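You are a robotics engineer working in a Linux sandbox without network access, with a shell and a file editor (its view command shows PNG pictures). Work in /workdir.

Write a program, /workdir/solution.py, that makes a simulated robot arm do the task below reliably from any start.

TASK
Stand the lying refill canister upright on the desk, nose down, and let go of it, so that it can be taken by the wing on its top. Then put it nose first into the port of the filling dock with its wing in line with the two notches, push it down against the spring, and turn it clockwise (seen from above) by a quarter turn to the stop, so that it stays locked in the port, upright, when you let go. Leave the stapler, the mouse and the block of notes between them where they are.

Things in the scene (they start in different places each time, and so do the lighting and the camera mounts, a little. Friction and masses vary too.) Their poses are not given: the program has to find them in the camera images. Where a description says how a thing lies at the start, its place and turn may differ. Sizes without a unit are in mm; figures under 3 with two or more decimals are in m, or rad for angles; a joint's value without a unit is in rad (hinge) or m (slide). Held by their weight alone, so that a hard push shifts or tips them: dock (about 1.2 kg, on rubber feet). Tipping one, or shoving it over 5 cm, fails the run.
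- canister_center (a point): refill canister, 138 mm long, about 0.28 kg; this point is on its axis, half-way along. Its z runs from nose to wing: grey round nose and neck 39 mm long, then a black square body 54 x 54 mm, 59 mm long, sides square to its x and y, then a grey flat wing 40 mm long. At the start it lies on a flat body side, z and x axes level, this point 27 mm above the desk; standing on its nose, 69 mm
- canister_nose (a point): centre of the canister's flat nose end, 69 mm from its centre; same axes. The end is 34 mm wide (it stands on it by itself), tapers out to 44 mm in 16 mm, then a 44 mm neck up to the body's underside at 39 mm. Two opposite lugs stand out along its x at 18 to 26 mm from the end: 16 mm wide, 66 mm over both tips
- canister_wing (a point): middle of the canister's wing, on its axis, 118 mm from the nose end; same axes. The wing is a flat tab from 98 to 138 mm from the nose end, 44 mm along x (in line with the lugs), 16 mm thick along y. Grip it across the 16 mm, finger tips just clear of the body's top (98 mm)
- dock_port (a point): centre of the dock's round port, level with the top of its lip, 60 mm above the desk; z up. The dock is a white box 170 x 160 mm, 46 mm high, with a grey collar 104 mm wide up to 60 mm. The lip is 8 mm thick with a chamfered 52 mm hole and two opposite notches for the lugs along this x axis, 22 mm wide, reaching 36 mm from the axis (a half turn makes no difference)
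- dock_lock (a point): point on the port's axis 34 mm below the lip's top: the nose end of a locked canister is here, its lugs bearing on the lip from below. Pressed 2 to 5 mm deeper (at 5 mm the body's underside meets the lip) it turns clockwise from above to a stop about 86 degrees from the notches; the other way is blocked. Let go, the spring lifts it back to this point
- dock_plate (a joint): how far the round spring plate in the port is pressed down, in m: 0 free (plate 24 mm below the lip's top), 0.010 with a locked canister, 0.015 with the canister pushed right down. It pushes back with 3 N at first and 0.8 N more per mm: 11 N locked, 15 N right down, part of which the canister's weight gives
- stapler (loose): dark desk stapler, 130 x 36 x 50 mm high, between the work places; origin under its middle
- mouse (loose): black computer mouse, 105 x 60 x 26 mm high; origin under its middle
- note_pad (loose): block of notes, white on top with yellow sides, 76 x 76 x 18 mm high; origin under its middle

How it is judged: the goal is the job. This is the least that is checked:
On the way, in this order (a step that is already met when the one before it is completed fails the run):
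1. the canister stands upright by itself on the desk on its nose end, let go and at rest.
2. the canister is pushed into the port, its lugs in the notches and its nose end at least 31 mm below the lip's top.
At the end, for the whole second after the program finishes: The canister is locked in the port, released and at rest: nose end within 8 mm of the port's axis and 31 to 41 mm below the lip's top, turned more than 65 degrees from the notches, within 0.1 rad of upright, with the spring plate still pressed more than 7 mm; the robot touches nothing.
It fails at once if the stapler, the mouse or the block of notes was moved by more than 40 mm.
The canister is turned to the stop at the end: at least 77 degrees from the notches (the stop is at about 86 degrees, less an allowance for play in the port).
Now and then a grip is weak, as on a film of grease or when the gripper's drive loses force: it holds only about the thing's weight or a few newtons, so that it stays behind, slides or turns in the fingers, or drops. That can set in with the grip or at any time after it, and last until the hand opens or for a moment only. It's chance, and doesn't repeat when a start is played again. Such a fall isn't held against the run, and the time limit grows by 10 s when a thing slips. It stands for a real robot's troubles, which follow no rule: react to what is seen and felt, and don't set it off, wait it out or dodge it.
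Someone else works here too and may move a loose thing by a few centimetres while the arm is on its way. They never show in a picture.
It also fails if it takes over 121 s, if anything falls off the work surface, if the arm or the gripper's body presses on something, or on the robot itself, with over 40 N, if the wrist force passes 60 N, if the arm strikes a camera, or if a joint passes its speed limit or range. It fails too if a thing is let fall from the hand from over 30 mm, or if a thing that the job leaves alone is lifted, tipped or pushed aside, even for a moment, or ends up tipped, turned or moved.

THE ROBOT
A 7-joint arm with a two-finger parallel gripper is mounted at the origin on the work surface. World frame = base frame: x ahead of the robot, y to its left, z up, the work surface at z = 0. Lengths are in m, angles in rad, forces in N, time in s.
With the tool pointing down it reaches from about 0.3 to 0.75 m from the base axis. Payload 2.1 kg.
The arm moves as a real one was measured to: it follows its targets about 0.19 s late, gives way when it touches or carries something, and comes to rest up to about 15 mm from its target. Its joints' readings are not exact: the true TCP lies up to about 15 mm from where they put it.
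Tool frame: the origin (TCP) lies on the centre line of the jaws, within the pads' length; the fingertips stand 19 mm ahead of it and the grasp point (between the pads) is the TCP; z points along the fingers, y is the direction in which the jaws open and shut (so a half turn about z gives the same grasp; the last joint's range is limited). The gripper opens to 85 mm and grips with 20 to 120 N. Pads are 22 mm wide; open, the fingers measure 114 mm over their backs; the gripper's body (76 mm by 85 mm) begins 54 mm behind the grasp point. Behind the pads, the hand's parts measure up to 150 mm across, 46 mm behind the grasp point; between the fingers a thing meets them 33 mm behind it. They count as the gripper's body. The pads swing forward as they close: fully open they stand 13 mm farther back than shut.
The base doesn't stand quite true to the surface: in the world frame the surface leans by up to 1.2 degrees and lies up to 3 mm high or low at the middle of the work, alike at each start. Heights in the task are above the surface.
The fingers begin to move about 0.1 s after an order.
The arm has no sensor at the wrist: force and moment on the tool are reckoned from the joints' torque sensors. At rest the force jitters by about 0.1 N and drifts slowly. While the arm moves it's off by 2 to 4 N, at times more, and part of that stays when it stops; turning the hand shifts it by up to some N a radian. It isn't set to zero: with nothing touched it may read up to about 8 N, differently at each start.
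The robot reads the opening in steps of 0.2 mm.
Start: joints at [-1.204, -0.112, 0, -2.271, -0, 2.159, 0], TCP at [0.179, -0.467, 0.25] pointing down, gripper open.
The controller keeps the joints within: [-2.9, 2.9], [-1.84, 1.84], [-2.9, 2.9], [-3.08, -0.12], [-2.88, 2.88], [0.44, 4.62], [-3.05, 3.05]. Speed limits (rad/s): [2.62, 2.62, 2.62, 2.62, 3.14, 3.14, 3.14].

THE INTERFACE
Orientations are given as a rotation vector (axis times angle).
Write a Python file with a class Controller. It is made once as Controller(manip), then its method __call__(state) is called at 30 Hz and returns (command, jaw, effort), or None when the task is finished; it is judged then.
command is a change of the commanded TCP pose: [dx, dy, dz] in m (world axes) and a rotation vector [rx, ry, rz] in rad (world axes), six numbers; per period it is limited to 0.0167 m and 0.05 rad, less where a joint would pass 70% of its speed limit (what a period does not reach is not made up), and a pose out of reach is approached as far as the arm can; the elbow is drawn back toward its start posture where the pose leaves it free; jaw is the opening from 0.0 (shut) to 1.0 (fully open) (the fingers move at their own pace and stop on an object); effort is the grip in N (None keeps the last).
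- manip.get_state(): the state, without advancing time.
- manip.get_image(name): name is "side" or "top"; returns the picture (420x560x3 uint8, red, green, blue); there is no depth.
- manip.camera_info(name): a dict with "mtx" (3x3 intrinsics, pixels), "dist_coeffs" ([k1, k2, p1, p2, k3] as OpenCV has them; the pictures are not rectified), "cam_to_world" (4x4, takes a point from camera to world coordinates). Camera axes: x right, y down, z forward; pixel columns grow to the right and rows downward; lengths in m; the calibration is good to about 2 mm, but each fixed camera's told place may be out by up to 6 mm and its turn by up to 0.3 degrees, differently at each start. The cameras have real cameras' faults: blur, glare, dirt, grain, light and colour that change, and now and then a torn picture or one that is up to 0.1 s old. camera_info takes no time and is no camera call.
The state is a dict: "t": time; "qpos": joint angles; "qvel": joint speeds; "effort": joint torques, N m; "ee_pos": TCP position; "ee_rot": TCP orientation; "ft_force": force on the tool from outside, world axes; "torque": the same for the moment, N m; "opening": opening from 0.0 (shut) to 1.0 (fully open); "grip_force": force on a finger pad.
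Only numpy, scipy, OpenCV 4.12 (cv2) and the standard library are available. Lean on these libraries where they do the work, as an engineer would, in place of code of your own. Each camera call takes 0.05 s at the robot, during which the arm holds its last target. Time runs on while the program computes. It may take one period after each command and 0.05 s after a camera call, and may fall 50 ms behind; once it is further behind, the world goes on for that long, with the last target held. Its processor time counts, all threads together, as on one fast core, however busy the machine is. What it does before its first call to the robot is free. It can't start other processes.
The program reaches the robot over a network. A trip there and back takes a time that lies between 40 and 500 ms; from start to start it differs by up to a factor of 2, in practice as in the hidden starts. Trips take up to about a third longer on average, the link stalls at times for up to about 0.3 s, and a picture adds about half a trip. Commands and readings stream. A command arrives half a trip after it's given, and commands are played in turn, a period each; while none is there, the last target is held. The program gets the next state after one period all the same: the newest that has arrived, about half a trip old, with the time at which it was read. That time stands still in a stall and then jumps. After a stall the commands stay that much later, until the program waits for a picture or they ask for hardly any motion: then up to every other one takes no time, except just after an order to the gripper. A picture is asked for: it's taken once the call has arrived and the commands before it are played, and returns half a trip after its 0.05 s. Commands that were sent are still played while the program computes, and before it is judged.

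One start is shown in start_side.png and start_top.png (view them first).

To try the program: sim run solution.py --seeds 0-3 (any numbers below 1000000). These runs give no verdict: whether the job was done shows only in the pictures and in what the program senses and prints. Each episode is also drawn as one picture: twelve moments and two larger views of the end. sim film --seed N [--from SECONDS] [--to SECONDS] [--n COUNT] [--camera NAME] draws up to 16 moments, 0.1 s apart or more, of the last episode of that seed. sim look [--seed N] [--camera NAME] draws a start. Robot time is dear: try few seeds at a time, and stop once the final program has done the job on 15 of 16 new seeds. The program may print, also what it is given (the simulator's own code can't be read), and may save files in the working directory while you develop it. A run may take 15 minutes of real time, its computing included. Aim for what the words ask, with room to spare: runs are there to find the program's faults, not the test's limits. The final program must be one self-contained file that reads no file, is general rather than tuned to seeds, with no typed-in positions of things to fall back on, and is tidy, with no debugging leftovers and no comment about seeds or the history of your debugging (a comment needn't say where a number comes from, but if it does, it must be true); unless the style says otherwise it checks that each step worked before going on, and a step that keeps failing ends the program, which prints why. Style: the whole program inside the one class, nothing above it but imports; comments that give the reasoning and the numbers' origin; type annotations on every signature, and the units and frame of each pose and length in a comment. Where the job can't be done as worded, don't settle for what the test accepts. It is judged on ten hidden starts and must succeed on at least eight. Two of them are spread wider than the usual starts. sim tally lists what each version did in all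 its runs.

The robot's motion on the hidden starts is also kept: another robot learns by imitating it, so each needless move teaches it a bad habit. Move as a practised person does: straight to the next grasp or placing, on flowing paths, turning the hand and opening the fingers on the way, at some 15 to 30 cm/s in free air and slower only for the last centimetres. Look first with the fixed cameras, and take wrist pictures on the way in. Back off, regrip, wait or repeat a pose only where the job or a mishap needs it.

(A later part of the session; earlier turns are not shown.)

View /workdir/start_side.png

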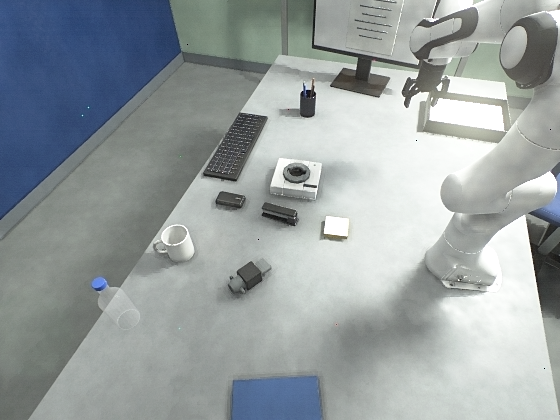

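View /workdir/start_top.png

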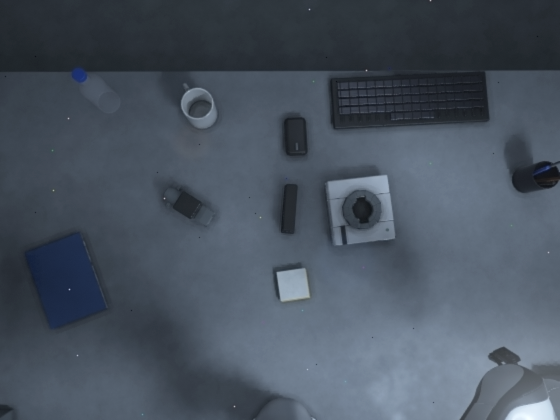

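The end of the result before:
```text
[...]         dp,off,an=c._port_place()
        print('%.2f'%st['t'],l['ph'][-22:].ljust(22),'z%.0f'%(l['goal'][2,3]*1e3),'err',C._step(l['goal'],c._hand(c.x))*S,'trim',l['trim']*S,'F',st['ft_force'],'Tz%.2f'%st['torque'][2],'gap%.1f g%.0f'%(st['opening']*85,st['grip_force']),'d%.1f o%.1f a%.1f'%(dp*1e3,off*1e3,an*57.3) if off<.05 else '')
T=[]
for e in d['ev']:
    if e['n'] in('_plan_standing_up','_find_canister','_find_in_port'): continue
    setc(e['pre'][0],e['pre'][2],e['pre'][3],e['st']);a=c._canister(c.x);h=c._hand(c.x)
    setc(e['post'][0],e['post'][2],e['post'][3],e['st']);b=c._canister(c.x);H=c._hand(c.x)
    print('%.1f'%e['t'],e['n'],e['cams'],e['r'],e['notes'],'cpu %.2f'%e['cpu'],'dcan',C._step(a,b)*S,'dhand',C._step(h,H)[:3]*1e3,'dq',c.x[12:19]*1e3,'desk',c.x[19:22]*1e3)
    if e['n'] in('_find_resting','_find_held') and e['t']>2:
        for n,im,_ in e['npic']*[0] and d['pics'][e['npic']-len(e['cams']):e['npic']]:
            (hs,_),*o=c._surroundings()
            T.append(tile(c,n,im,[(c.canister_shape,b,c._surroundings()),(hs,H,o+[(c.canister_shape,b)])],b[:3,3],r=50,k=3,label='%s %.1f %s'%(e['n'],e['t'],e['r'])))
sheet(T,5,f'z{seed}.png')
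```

```bash
cd /workdir && cat parts/d_vision*; cat parts/c_geom*
```

```bash
cd /workdir && python3 show.py 20 3 22 48 | cut -c1-200 | head -220
```

```text

    # ------------------------------------------------------------------ vision

    def _view(self, camera: str) -> View:
        """Take a picture. The gradient is scaled locally, so exposure and shade drop out."""
        info = self.cameras[camera]
        grey = self.manip.get_image(camera).mean(axis=2, dtype=np.float32)
        self.state = self.manip.get_state()
        grey = cv2.GaussianBlur(cv2.undistort(grey, info["mtx"], info["dist_coeffs"]), (0, 0), 0.7)
        gradient = np.dstack([cv2.Scharr(grey, -1, *axis, scale=1 / 32) for axis in ((1, 0), (0, 1))])
        size = np.hypot(gradient[..., 0], gradient[..., 1])
        # Most of a picture is flat, so the median gradient measures the grain.
        floor = 2 * np.median(size[::3, ::3]) + 0.01 * cv2.blur(grey, (15, 15)) + 0.05
        gradient /= (cv2.dilate(size, np.ones((3, 3))) + floor)[..., None]
        return self.View(camera, gradient, np.log(cv2.GaussianBlur(grey, (0, 0), 1.2) + 3))

    def _pixels(self, camera: str, points: np.ndarray, x: np.ndarray) -> np.ndarray:
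        """Column and row of world points (m) in the rectified picture, under the filter state x."""
        pose = self._camera(camera, x)
        rays = (points - pose[:3, 3]) @ pose[:3, :3] @ self.cameras[camera]["mtx"].T
        return rays[..., :2] / rays[..., 2:]

    def _rays(self, camera: str, pixels: np.ndarray) -> np.ndarray:
        """World directions through pixels, scaled to 1 m of depth."""
        rays = np.column_stack([pixels, np.ones(len(pixels))]) @ np.linalg.inv(self.cameras[camera]["mtx"]).T
        return rays @ self._camera(camera, self.x)[:3, :3].T

    def _robot(self, joints: np.ndarray, opening: float) -> list[tuple[Shape, np.ndarray]]:
        """The hand and the links, with their world poses, at the given readings."""
        links = self._links(joints + self.x[self.JOINTS])
        return [(self.hand_shapes[round(opening * (len(self.hand_shapes) - 1))], links[7])] + [
            (shape, links[i]) for i, shape in self.arm_shapes.items()]

    def _cast(self, scene: list[tuple[Shape, np.ndarray]], eye: np.ndarray,
              rays: np.ndarray) -> tuple[np.ndarray, np.ndarray]:
        """Depth (m) and tone of what rays from `eye` (world frame) meet first in the scene."""
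        depth, tone = np.full(len(rays), self.FAR), np.full(len(rays), self.GREY)
        for shape, pose in scene:
            normals = shape.planes[:, :3] @ pose[:3, :3].T
            closing = normals @ rays.T + 1e-12
            crossing = -(normals @ (eye - pose[:3, 3]) + shape.planes[:, 3])[:, None] / closing
            enter = np.maximum.reduceat(np.where(closing < 0, crossing, 0), shape.first)
            leave = np.minimum.reduceat(np.where(closing > 0, crossing, self.FAR), shape.first)
            enter[enter > leave] = self.FAR
            tone = np.where(enter.min(0) < depth, shape.tones[enter.argmin(0)], tone)
            depth = np.minimum(depth, enter.min(0))
        return depth, tone

    def _edges(self, camera: str, shape: Shape, pose: np.ndarray,
               others: Sequence[tuple[Shape, np.ndarray]] = ()) -> Edges:
        """The edges that a shape at a world pose shows, among other shapes at theirs."""
        eye = self._camera(camera, self.x)[:3, 3]
        facing = np.einsum("nkd,nd->nk", shape.faces, self._apply(np.linalg.inv(pose), eye) - shape.points) > 0
        sharp = np.einsum("nd,nd->n", shape.faces[:, 0], shape.faces[:, 1]) < 0.6
        chosen = (facing[:, 0] != facing[:, 1]) | (facing.all(1) & sharp)
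        points, world = shape.points[chosen], self._apply(pose, shape.points[chosen])
        pixels = self._pixels(camera, world, self.x)
        along = self._pixels(camera, self._apply(pose, points + 0.005 * shape.along[chosen]), self.x) - pixels
        length = np.linalg.norm(along, axis=1) + 1e-9
        normals = along[:, ::-1] * (1, -1) / length[:, None]
        # One ray at the edge tells whether it is hidden; one a pixel to each side, how it looks.
        rays = self._rays(camera, np.vstack([pixels, pixels + normals, pixels - normals]))
        depth, tone = (a.reshape(3, -1) for a in self._cast([(shape, pose), *others], eye, rays))
        own_depth = np.linalg.norm(world - eye, axis=1) / np.linalg.norm(rays[:len(world)], axis=1)
        signed = tone[1] != tone[2]
        crease = (abs(depth[1] + depth[2] - 2 * own_depth) > 0.003) & (tone[1] != self.BLACK)
        seen = (depth[0] > own_depth - 0.001) & (tone != self.ARM).all(0) & (signed | crease)
        seen &= ((pixels > 0) & (pixels < self.PICTURE_SIZE)).all(1)
        normals[tone[1] < tone[2]] *= -1
        weights = np.where(signed, 1.0, 0.5) * np.minimum(length / 2, 1)
        return self.Edges(points[seen], normals[seen], signed[seen], weights[seen])

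    def _unhidden(self, view: View) -> View:
        """The view with the robot blanked out, so that its edges can't attract a search."""
        mask = np.ones(view.gradient.shape[:2], np.uint8)
        for shape, pose in self._robot(self.state["qpos"], self.state["opening"]):
            for corners in shape.corners:
                outline = self._pixels(view.camera, self._apply(pose, corners), self.x)
                cv2.fillConvexPoly(mask, cv2.convexHull(outline.round().astype(np.int32)), 0)
        return view._replace(gradient=view.gradient * cv2.erode(mask, np.ones((3, 3)))[..., None])

    @staticmethod
    def _strength(gradient: np.ndarray, normals: np.ndarray, signed: np.ndarray) -> np.ndarray:
        """From 0 to 1, how well gradients fit edges. One over 30 degrees askew counts nothing."""
        normals = normals.astype(np.float32)
        across = gradient[..., 0] * normals[..., 0] + gradient[..., 1] * normals[..., 1]
        askew = gradient[..., 0] * normals[..., 1] - gradient[..., 1] * normals[..., 0]
        return np.maximum(across ** 2 - 3 * askew ** 2, 0) * ((across > 0) | ~signed)

    def _votes(self, view: View, edges: Edges, pixels: np.ndarray, reach: int) -> np.ndarray:
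        """Summed edge strength for each shift of the edges by up to `reach` px, as [row, column]."""
        size = 2 * reach + 1
        corners = pixels.round().astype(int) - reach
        inside = ((corners >= 0) & (corners + size <= self.PICTURE_SIZE)).all(1)
        windows = np.lib.stride_tricks.sliding_window_view(view.gradient, (size, size), (0, 1))
        strength = self._strength(np.moveaxis(windows[corners[inside, 1], corners[inside, 0]], 1, -1),
                                  edges.normals[inside, None, None], edges.signed[inside, None, None])
        return np.tensordot(edges.weights[inside].astype(np.float32), strength, 1)

    def _search(self, views: Sequence[View], shape: Shape, poses: Sequence[np.ndarray],
                shifts: np.ndarray, slack: int) -> list[tuple[float, np.ndarray]]:
        """Each of the world `poses` at its best world shift (m), with its score, the best first.

        The cameras may disagree by `slack` px. The score is the mean squared edge strength.
        """
        matches = []
        for pose in poses:
            total, weight = np.zeros(len(shifts)), 1e-9
            for view in views:
                edges = self._edges(view.camera, shape, pose)
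                moves = self._pixels(view.camera, pose[:3, 3] + shifts, self.x)
                moves = (moves - self._pixels(view.camera, pose[:3, 3], self.x)).round().astype(int)
                reach = abs(moves).max() + slack
                pixels = self._pixels(view.camera, self._apply(pose, edges.points), self.x)
                votes = cv2.dilate(self._votes(view, edges, pixels, reach), np.ones((2 * slack + 1,) * 2))
                total += votes[moves[:, 1] + reach, moves[:, 0] + reach]
                weight += edges.weights.sum()
            # Of two shifts that look alike, such as along a line of sight, the smaller wins.
            total = total / weight - 0.4 * np.linalg.norm(shifts, axis=1)
            matches.append((total.max(), self._stepped(pose, (*shifts[total.argmax()], 0, 0, 0))))
        return sorted(matches, key=itemgetter(0), reverse=True)

    def _fit(self, views: Sequence[View], shape: Shape, locate: Callable[[np.ndarray], np.ndarray],
             others: Sequence[tuple[Shape, np.ndarray]] = ()) -> float:
        """Update the filter with a thing's edges; `locate` gives its world pose from the state.

        This is an iterated Kalman update, in which each edge sample seeks the strongest edge
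        across it, within an ever narrower window. Returns the mean strength of the edges
        found. A poor fit changes nothing.
        """
        start, prior = self.x, np.linalg.inv(self.cov)
        across = np.arange(-3, 3.01, 0.25)  # px
        for round_, width in enumerate((2.5, 2.5, 2.0, 2.0, 2.0, 1.5, 1.5, 1.0, 1.0, 0.7)):
            if round_ in (0, 4):  # which edges show changes with the pose
                sightings = [self._sighting(view, shape, locate, others) for view in views]
            information, pull, found, expected = prior.copy(), prior @ (start - self.x), 0.0, 1e-9
            for view, (edges, slopes) in zip(views, sightings):
                if edges.weights.sum() < self.FEWEST_EDGES:
                    continue
                pixels = self._pixels(view.camera, self._apply(locate(self.x), edges.points), self.x)
                shift = self._likely_shift(view, edges, pixels, slopes.mean(0)) if round_ == 0 else np.zeros(2)
                probes = (pixels + shift)[:, None] + across[:, None] * edges.normals[:, None]
                gradient = cv2.remap(view.gradient, probes.astype(np.float32), None, cv2.INTER_CUBIC)
                strength = self._strength(gradient, edges.normals[:, None], edges.signed[:, None])
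                peaks = strength * (strength >= cv2.dilate(strength, np.ones((1, 5))))
                peaks = peaks * np.exp(-0.5 * (across / width) ** 2)
                weights = edges.weights * peaks.max(1)
                misses = across[peaks.argmax(1)] + edges.normals @ shift
                rows = np.einsum("nd,ndk->nk", edges.normals, slopes)
                information += rows.T * weights @ rows / self.EDGE_NOISE ** 2
                pull += rows.T @ (weights * misses) / self.EDGE_NOISE ** 2
                found, expected = found + weights.sum(), expected + edges.weights.sum()
            self.x = self.x + np.linalg.solve(information, pull)
        good = found / expected >= self.GOOD_FIT
        self.x, self.cov = (self.x, np.linalg.inv(information)) if good else (start, self.cov)
        return found / expected

    def _sighting(self, view: View, shape: Shape, locate: Callable[[np.ndarray], np.ndarray],
                  others: Sequence[tuple[Shape, np.ndarray]]) -> tuple[Edges, np.ndarray]:
        """A thing's visible edges, and how their pixels move with the filter state."""
        edges = self._edges(view.camera, shape, locate(self.x), others)

        def project(x: np.ndarray) -> np.ndarray:
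            return self._pixels(view.camera, self._apply(locate(x), edges.points), x)

        return edges, self._slopes(project)

    def _likely_shift(self, view: View, edges: Edges, pixels: np.ndarray, slopes: np.ndarray) -> np.ndarray:
        """The shift (px) of a whole outline that fits best, among those that the filter allows."""
        reach = 9
        shifts = np.mgrid[-reach:reach + 1, -reach:reach + 1][::-1].reshape(2, -1).T
        doubt = np.einsum("ni,ij,nj->n", shifts, np.linalg.inv(slopes @ self.cov @ slopes.T + np.eye(2)), shifts)
        votes = self._votes(view, edges, pixels, reach).ravel() / edges.weights.sum()
        return shifts[np.argmax(votes - 0.015 * doubt)]

    def _likeness(self, views: Sequence[View], others: Sequence[tuple[Shape, np.ndarray]]) -> float:
        """How well the shades in and just around the canister's outline follow its tones (-1 to 1)."""
        pose, likeness, count = self._canister(self.x), 0.0, 1e-9
        for view in views:
            outline = self._pixels(view.camera, self._apply(pose, np.vstack(self.canister_shape.corners)), self.x)
            low, high = np.clip([outline.min(0) - 3, outline.max(0) + 4], 0, self.PICTURE_SIZE).astype(int)
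            grid = np.mgrid[low[0]:high[0]:2, low[1]:high[1]:2]
            pixels = grid.reshape(2, -1).T
            eye, rays = self._camera(view.camera, self.x)[:3, 3], self._rays(view.camera, pixels)
            (depth, tones), (other, behind) = self._cast([(self.canister_shape, pose)], eye, rays), self._cast(others, eye, rays)
            around = binary_dilation((depth < self.FAR).reshape(grid.shape[1:])).ravel()
            seen = (depth < other) | (around & np.isin(behind, (self.GREY, self.WHITE)))
            shades, black = view.shade[pixels[seen, 1], pixels[seen, 0]], tones[seen] == self.BLACK
            weight = min(black.sum(), (~black).sum())
            if weight and shades.std():
                likeness, count = likeness - weight * np.corrcoef(shades, black)[0, 1], count + weight
        return likeness / count

    def _spots(self, views: Sequence[View], dark: np.ndarray, bright: np.ndarray,
               yaws: np.ndarray, count: int) -> list[np.ndarray]:
        """World poses on the desk, within reach, where a pattern of points fits best.

        In every view all `bright` points should outshine all `dark` ones (m, the pose's frame).
        """
        cell, near, far = 0.005, *self.REACH
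        xs, ys = np.meshgrid(np.arange(0, far, cell), np.arange(-far, far, cell))
        desk, contrast = self._desk(self.x), np.zeros((len(yaws), *xs.shape), np.float32)
        for view, (k, yaw) in product(views, enumerate(yaws)):
            lens = self.cameras[view.camera]["mtx"] @ (np.linalg.inv(self._camera(view.camera, self.x)) @ desk)[:3]
            shades = []
            for x, y, z in self._apply(self._pose((0, -far, 0), (0, 0, yaw)), np.vstack([dark, bright])):
                warp = lens @ np.array([[cell, 0, x], [0, cell, y], [0, 0, z], [0, 0, 1]])
                shades.append(cv2.warpPerspective(view.shade, warp, xs.shape[::-1], borderMode=cv2.BORDER_REPLICATE,
                                                  flags=cv2.WARP_INVERSE_MAP | cv2.INTER_NEAREST))
            # Squashed, so that a fair contrast in both views beats a great one in just one.
            contrast[k] += np.tanh(3 * (np.min(shades[len(dark):], 0) - np.max(shades[:len(dark)], 0)))
        score = np.where((np.hypot(xs, ys) > near) & (np.hypot(xs, ys) < far), contrast.max(0), -9)
        peaks = np.argwhere(score >= cv2.dilate(score, np.ones((11, 11))))
        return [desk @ self._pose((xs[i, j], ys[i, j], 0), (0, 0, yaws[contrast[:, i, j].argmax()]))
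                for i, j in peaks[np.argsort(-score[tuple(peaks.T)])[:count]]]

    def _find_dock(self, views: Sequence[View]) -> bool:
        """Find the dock anywhere in reach, by its dark port and collar on the white box."""
        desk, still = self._desk(self.x), np.zeros((1, 3))
        dark, bright = self._rings([(0.012, 0.05), (0.042, self.LIP_HEIGHT)], 4), self._rings([(0.069, 0.046)], 6)
< truncated lines 221-274 >
...ld poses.

        The best `count` rough matches are fitted, free only to slide and to yaw; the best fit wins.
        """
        desk, before = self._desk(self.x), (self.x, self.cov, self.anchor, self.carrier)
        clear = [self._unhidden(view) for view in views]
        best, kept = 0.0, before
        for _, pose in self._search(clear, self.canister_shape, poses, self._grid(desk, reach), 1)[:count]:
            self.x, self.cov, self.carrier = before[0].copy(), before[1].copy(), self._desk
            up = abs(pose[:3, :3].T @ desk[:3, 2]) > 0.7
            self._set_canister(pose, np.r_[np.where(up, 0.0005, 0.006), np.where(up, 0.2, 0.005)])
            merit = self._fit_canister(views)
            if merit > best:
                best, kept = merit, (self.x, self.cov, self.anchor, self.carrier)
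        self.x, self.cov, self.anchor, self.carrier = kept
        return best > 0

    def _find_in_port(self, views: Sequence[View]) -> bool:
        """Find the canister upright in the port: on its lugs, on the plate, or under the lip."""
        self._loosen(self.DOCK, (0.002, 0.002, 0.03))  # pushing and turning may have nudged it
        self._fit_dock(views)
        poses = [self._in_port(self.LOCK_DEPTH, angle) for angle in np.radians(range(26, 97, 10))]
        poses += [self._in_port(self.PLATE_DEPTH, angle) for angle in np.radians([-5, 5])]
        poses += [self._in_port(self.LUG_DEPTH, angle) for angle in np.radians([-24, -12, 0, 12])]
        return self._find_resting(views, poses, 0.004, 3)

    def _find_held(self, views: Sequence[View]) -> bool:
        """Find the canister in the fingers, where it may have slid and pivoted between the pads."""
        expected, hand = self._canister(self.x), self._hand(self.x)
        poses = [hand @ self._pose(turn=(0, angle, 0)) @ np.linalg.inv(hand) @ expected
                 for angle in np.radians(range(-60, 61, 10))]
        pads = hand @ self._pose(turn=(np.pi / 2, 0, 0))
        clear = [self._unhidden(view) for view in views]
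        _, found = self._search(clear, self.canister_shape, poses, self._grid(pads, 0.03), 1)[0]
        # First as gripped, then as the search has it. A slip must explain the pictures clearly better.
        across = abs(found[:3, :3].T @ hand[:3, 1]) > 0.7
        self._loosen(self.CANISTER, np.r_[np.where(across, 0, 0.0015), np.where(across, 0.015, 0)])
        before = self.x.copy(), self.cov.copy()
        merit = self._fit_canister(views)
        gripped = self.x, self.cov, self.anchor
        self.x, self.cov = before
        self._set_canister(found, np.r_[np.where(across, 0.0005, 0.006), np.where(across, 0.15, 0.01)])
        if self._fit_canister(views) > 1.2 * merit:
            return True
        self.x, self.cov, self.anchor = gripped
        return merit > 0

    def _fit_dock(self, views: Sequence[View]) -> None:
        """Update the filter with what shows of the dock behind the robot and the canister."""
        others = self._surroundings()[:-1] + [(self.canister_shape, self._canister(self.x))]
        self._fit(views, self.dock_shape, self._dock, others)

    def _fit_hand(self, views: Sequence[View]) -> None:
        """Learn the joints' errors from where the hand shows. Unseen, it stays as estimated."""
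        (shape, _), *others = self._surroundings()
        self._fit(views, shape, self._hand, others + [(self.canister_shape, self._canister(self.x))])

    def _in_sight(self, camera: str, pose: np.ndarray, robot: list[tuple[Shape, np.ndarray]]) -> float:
        """Share of the canister, at a world pose, that the robot leaves in a camera's sight."""
        eye = self._camera(camera, self.x)[:3, 3]
        rays = self._apply(pose, self.canister_shape.points[::8]) - eye
        return np.mean(self._cast(robot, eye, rays)[0] > 1)

    # ------------------------------------------------------------------ geometry

    @staticmethod
    def _pose(shift: Sequence[float] = (0, 0, 0), turn: Sequence[float] = (0, 0, 0)) -> np.ndarray:
        """Pose from a position (m) and a rotation vector (rad), both in the parent frame."""
        pose = np.eye(4)
        pose[:3, :3] = cv2.Rodrigues(np.array(turn, float))[0]
        pose[:3, 3] = shift
        return pose

    @staticmethod
    def _step(start: np.ndarray, end: np.ndarray) -> np.ndarray:
        """Shift (m) and rotation vector (rad) from one pose to another, in the parent's axes."""
        turn = end[..., :3, :3] @ np.swapaxes(start[..., :3, :3], -1, -2)
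        return np.concatenate([end[..., :3, 3] - start[..., :3, 3],
                               Rotation.from_matrix(turn).as_rotvec()], axis=-1)

    @classmethod
    def _stepped(cls, pose: np.ndarray, step: Sequence[float]) -> np.ndarray:
        """The pose shifted, and turned about its own origin, by a step in the parent's axes."""
        moved = cls._pose(turn=step[3:]) @ pose
        moved[:3, 3] = pose[:3, 3] + step[:3]
        return moved

    @staticmethod
    def _apply(pose: np.ndarray, points: np.ndarray) -> np.ndarray:
        """Points (m) from the pose's own frame to its parent frame."""
        return points @ pose[:3, :3].T + pose[:3, 3]

    @classmethod
    def _links(cls, joints: np.ndarray) -> np.ndarray:
        """World poses of the seven links and the hand, for one or many sets of joint angles."""
        a, d, alpha = np.array(cls.LINKS).T
        c, s, ca, sa = np.cos(joints), np.sin(joints), np.cos(alpha), np.sin(alpha)
        links = np.zeros(joints.shape[:-1] + (8, 4, 4))
        rows = ((c, -s, 0, a), (s * ca, c * ca, -sa, -d * sa), (s * sa, c * sa, ca, d * ca))
        for i, j in product(range(3), range(4)):
            links[..., :7, i, j] = rows[i][j]
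        links[..., 7, :, :] = np.eye(4)
        links[..., 7, 2, 3] = cls.TOOL_LENGTH
        links[..., 3, 3] = 1
        for i in range(1, 8):
            links[..., i, :, :] = links[..., i - 1, :, :] @ links[..., i, :, :]
        return links

    # ------------------------------------------------------------------ shapes

    @staticmethod
    def _box(x: Sequence[float], y: Sequence[float], z: Sequence[float]) -> np.ndarray:
        """Corners of a box with the given bounds (any unit and frame)."""
        return np.array(list(product(x, y, z)), float)

    @staticmethod
    def _rings(rings: Sequence[tuple[float, float]], sides: int = 16) -> np.ndarray:
        """Corners of a round solid about z, from (radius, z) pairs (any unit and frame)."""
        angles = np.arange(sides) * 2 * np.pi / sides
        return np.array([(r * np.cos(a), r * np.sin(a), z) for r, z in rings for a in angles])

    @classmethod
    def _shape(cls, solids: Sequence[tuple[np.ndarray, int]]) -> Shape:
        """Shape from (corners in mm, tone) pairs. Edges are sampled every 5 mm, about 2 px."""
        corners, planes, points, along, faces = [], [], [], [], []
        for solid, _ in solids:
            hull = ConvexHull(solid / 1000)
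            corners.append(hull.points)
            planes.append(np.unique(hull.equations.round(6), axis=0))
            for i, k in product(range(len(hull.simplices)), range(3)):
                normals = hull.equations[[i, hull.neighbors[i, k]], :3]
                if i < hull.neighbors[i, k] and normals[0] @ normals[1] < 0.9999:
                    a, b = hull.points[np.delete(hull.simplices[i], k)]
                    length = np.linalg.norm(b - a)
                    count = round(length / 0.005)
                    points += [a + (b - a) * (n + 0.5) / count for n in range(count)]
                    along += [(b - a) / length] * count
                    faces += [normals] * count
        first = np.cumsum([0] + [len(p) for p in planes[:-1]])
        return cls.Shape(corners, np.array([tone for _, tone in solids]), np.vstack(planes), first,
                         np.array(points), np.array(along), np.array(faces))

    @classmethod
    def _canister_shape(cls) -> Shape:
        """Body, wing, nose and lugs as the task describes them (mm, canister frame).

        The body's edges are rounded: a 3.5 mm bevel fits the pictures best.
        """
        body = np.vstack([cls._box(*(np.array([(-27, 27), (-27, 27), (-30, 29)]) + np.outer(cut, (1, -1))))
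                          for cut in 3.5 * (1 - np.eye(3))])
        return cls._shape([(body, cls.BLACK),
                           (cls._box((-22, 22), (-8, 8), (29, 69)), cls.GREY),
                           (cls._rings([(17, -69), (22, -53), (22, -30)]), cls.GREY),
                           (cls._box((-33, 33), (-8, 8), (-51, -43)), cls.GREY)])

    @classmethod
    def _dock_shape(cls) -> Shape:
        """Box, dark port and collar (mm, dock frame). The pictures show a twelve-sided collar."""
        solids = [(cls._box((-85, 85), (-80, 80), (0, 46)), cls.WHITE),
                  (cls._rings([(40, 45), (40, 46.3)], 12), cls.BLACK)]
        for k in range(12):
            inner = [(36, 46), (36, 60)] if k % 6 == 0 else [(26, 52), (26, 56), (30, 60)]
            segment = [(r / np.cos(np.pi / 12) * np.cos(a), r / np.cos(np.pi / 12) * np.sin(a), z)
                       for r, z in inner + [(52, 46), (52, 60)]
                       for a in np.radians([30 * k - 15, 30 * k + 15])]
            solids.append((np.array(segment), cls.GREY))
        return cls._shape(solids)

    @classmethod
    def _hand_shape(cls, gap: float) -> Shape:
        """The gripper with its pads `gap` (m) apart (mm, hand frame).

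        Each finger is a parallelogram of bars, with pins at the (y, z) points of a Robotiq
        2F-85. The thicknesses and the palm were fitted to the hand's outline in pictures.
        """
        inner, outer = np.array([13.2, -82.7]), np.array([30.6, -88.7])
        swing = np.arcsin((500 * gap - 5.5) / 57.5)
        knuckle = inner + 57.5 * np.array([np.sin(swing), np.cos(swing)])
        crank = outer + 31.8 * np.array([np.sin(swing + 1.0), np.cos(swing + 1.0)])
        heel = knuckle + (18, -6.5)
        bars = ((inner, knuckle, 13), (outer, crank, 12), (crank, heel, 11), (heel, knuckle, 8))
        pin = cls._rings([(6, 0)], 8)[:, :2]
        finger = [np.array([(x, *p) for x in (-half, half) for p in np.vstack([a + pin, b + pin])])
                  for a, b, half in bars]
        finger.append(cls._box((-11, 11), (500 * gap + 1, 500 * gap + 6), knuckle[1] + (0, 42)))
        palm = np.vstack([cls._box((-x, x), (-y, y), (z,))
                          for x, y, z in ((20, 25, -115), (16, 41, -86), (16, 25, -60))])
        solids = [cls._rings([(37, -154), (37, -110)]), palm]
        solids += [part * (1, side, 1) for part in finger for side in (1, -1)]
        return cls._shape([(solid, cls.BLACK) for solid in solids])

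    @classmethod
    def _arm_shapes(cls) -> dict[int, Shape]:
        """Generous hulls of the links that may hide the work (mm, each link's own frame)."""
        hulls = {2: [cls._rings([(70, -320), (70, 0)], 8), cls._box((-60, 145), (-60, 115), (-90, 60))],
                 3: [cls._box((-145, 60), (-60, 130), (-60, 115))],
                 4: [cls._rings([(64, -270), (64, -170)], 8),
                     np.vstack([cls._box((-55, 55), (-20, 70), (-200,)),
                                cls._box((-55, 55), (35, 132), (-70, 55))])],
                 5: [cls._rings([(56, -48), (56, 58)], 8),
                     cls._rings([(54, -85), (54, 55)], 8)[:, [0, 2, 1]] * (1, -1, 1) + (88, 0, 0),
                     cls._box((0, 88), (-50, 50), (-48, 48))],
                 6: [cls._rings([(49, 50), (49, 109)], 8),
                     np.vstack([cls._rings([(36, 60), (36, 98)], 8) + (k, k, 0) for k in (0, 42)])]}
        return {link: cls._shape([(hull, cls.ARM) for hull in parts]) for link, parts in hulls.items()}

    # ------------------------------------------------------------------ the filter

    def _desk(self, x: np.ndarray) -> np.ndarray:
        """World pose of the desk frame under the filter state x."""
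        height, *lean = x[self.DESK]
        return self._pose(self.WORK_MIDDLE + (0, 0, height), (*lean, 0)) @ self._pose(-self.WORK_MIDDLE)

    def _dock(self, x: np.ndarray) -> np.ndarray:
        """World pose of the dock under the filter state x."""
        *place, yaw = x[self.DOCK]
        return self._desk(x) @ self._pose((*place, 0), (0, 0, yaw))

    def _hand(self, x: np.ndarray) -> np.ndarray:
        """True world pose of the hand, now, under the filter state x."""
        return self._links(self.state["qpos"] + x[self.JOINTS])[7]

    def _canister(self, x: np.ndarray) -> np.ndarray:
        """World pose of the canister under the filter state x."""
        return self.carrier(x) @ self.anchor @ self._pose(*x[self.CANISTER].reshape(2, 3))

    def _camera(self, name: str, x: np.ndarray) -> np.ndarray:
        """True world pose of a camera under the filter state x."""
        return self.cameras[name]["cam_to_world"] @ self._pose(*x[self.CAMERA[name]].reshape(2, 3))

    def _slopes(self, function: Callable[[np.ndarray], np.ndarray]) -> np.ndarray:
        """Jacobian of a function of the filter state, at the present estimate."""
        value = function(self.x)
        return np.stack([(function(self.x + h) - value) / 1e-5 for h in 1e-5 * np.eye(len(self.x))], -1)

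    def _constrain(self, error: Callable[[np.ndarray], np.ndarray], spread: Sequence[float]) -> None:
        """Kalman update with the fact that `error` is zero, give or take `spread`."""
        slopes = self._slopes(error)
        gain = self.cov @ slopes.T @ np.linalg.inv(slopes @ self.cov @ slopes.T + np.diag(spread) ** 2)
        self.x = self.x - gain @ error(self.x)
        self.cov = self.cov - gain @ slopes @ self.cov

    def _loosen(self, part: slice, spread: Sequence[float]) -> None:
        """Allow for an unknown change of about `spread` in a part of the state."""
        self.cov[part, part] += np.diag(spread) ** 2

    def _set_canister(self, pose: np.ndarray, spread: Sequence[float]) -> None:
        """Start the canister's estimate afresh at a world pose (spread in the canister frame)."""
        self.anchor = np.linalg.inv(self.carrier(self.x)) @ pose
        self.x[self.CANISTER] = 0
        self.cov[self.CANISTER] = self.cov[:, self.CANISTER] = 0
        self._loosen(self.CANISTER, spread)

    def _hand_over(self, carrier: Callable[[np.ndarray], np.ndarray]) -> None:
        """From now on the canister moves with `carrier`; what is known of its pose is kept."""
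        anchor = np.linalg.inv(carrier(self.x)) @ self._canister(self.x)

        def restated(x: np.ndarray) -> np.ndarray:
            departure = self._step(np.eye(4), np.linalg.inv(carrier(x) @ anchor) @ self._canister(x))
            return np.concatenate([x[:self.CANISTER.start], departure])

        slopes = self._slopes(restated)
        self.x, self.cov = restated(self.x), slopes @ self.cov @ slopes.T
        self.carrier, self.anchor = carrier, anchor
```

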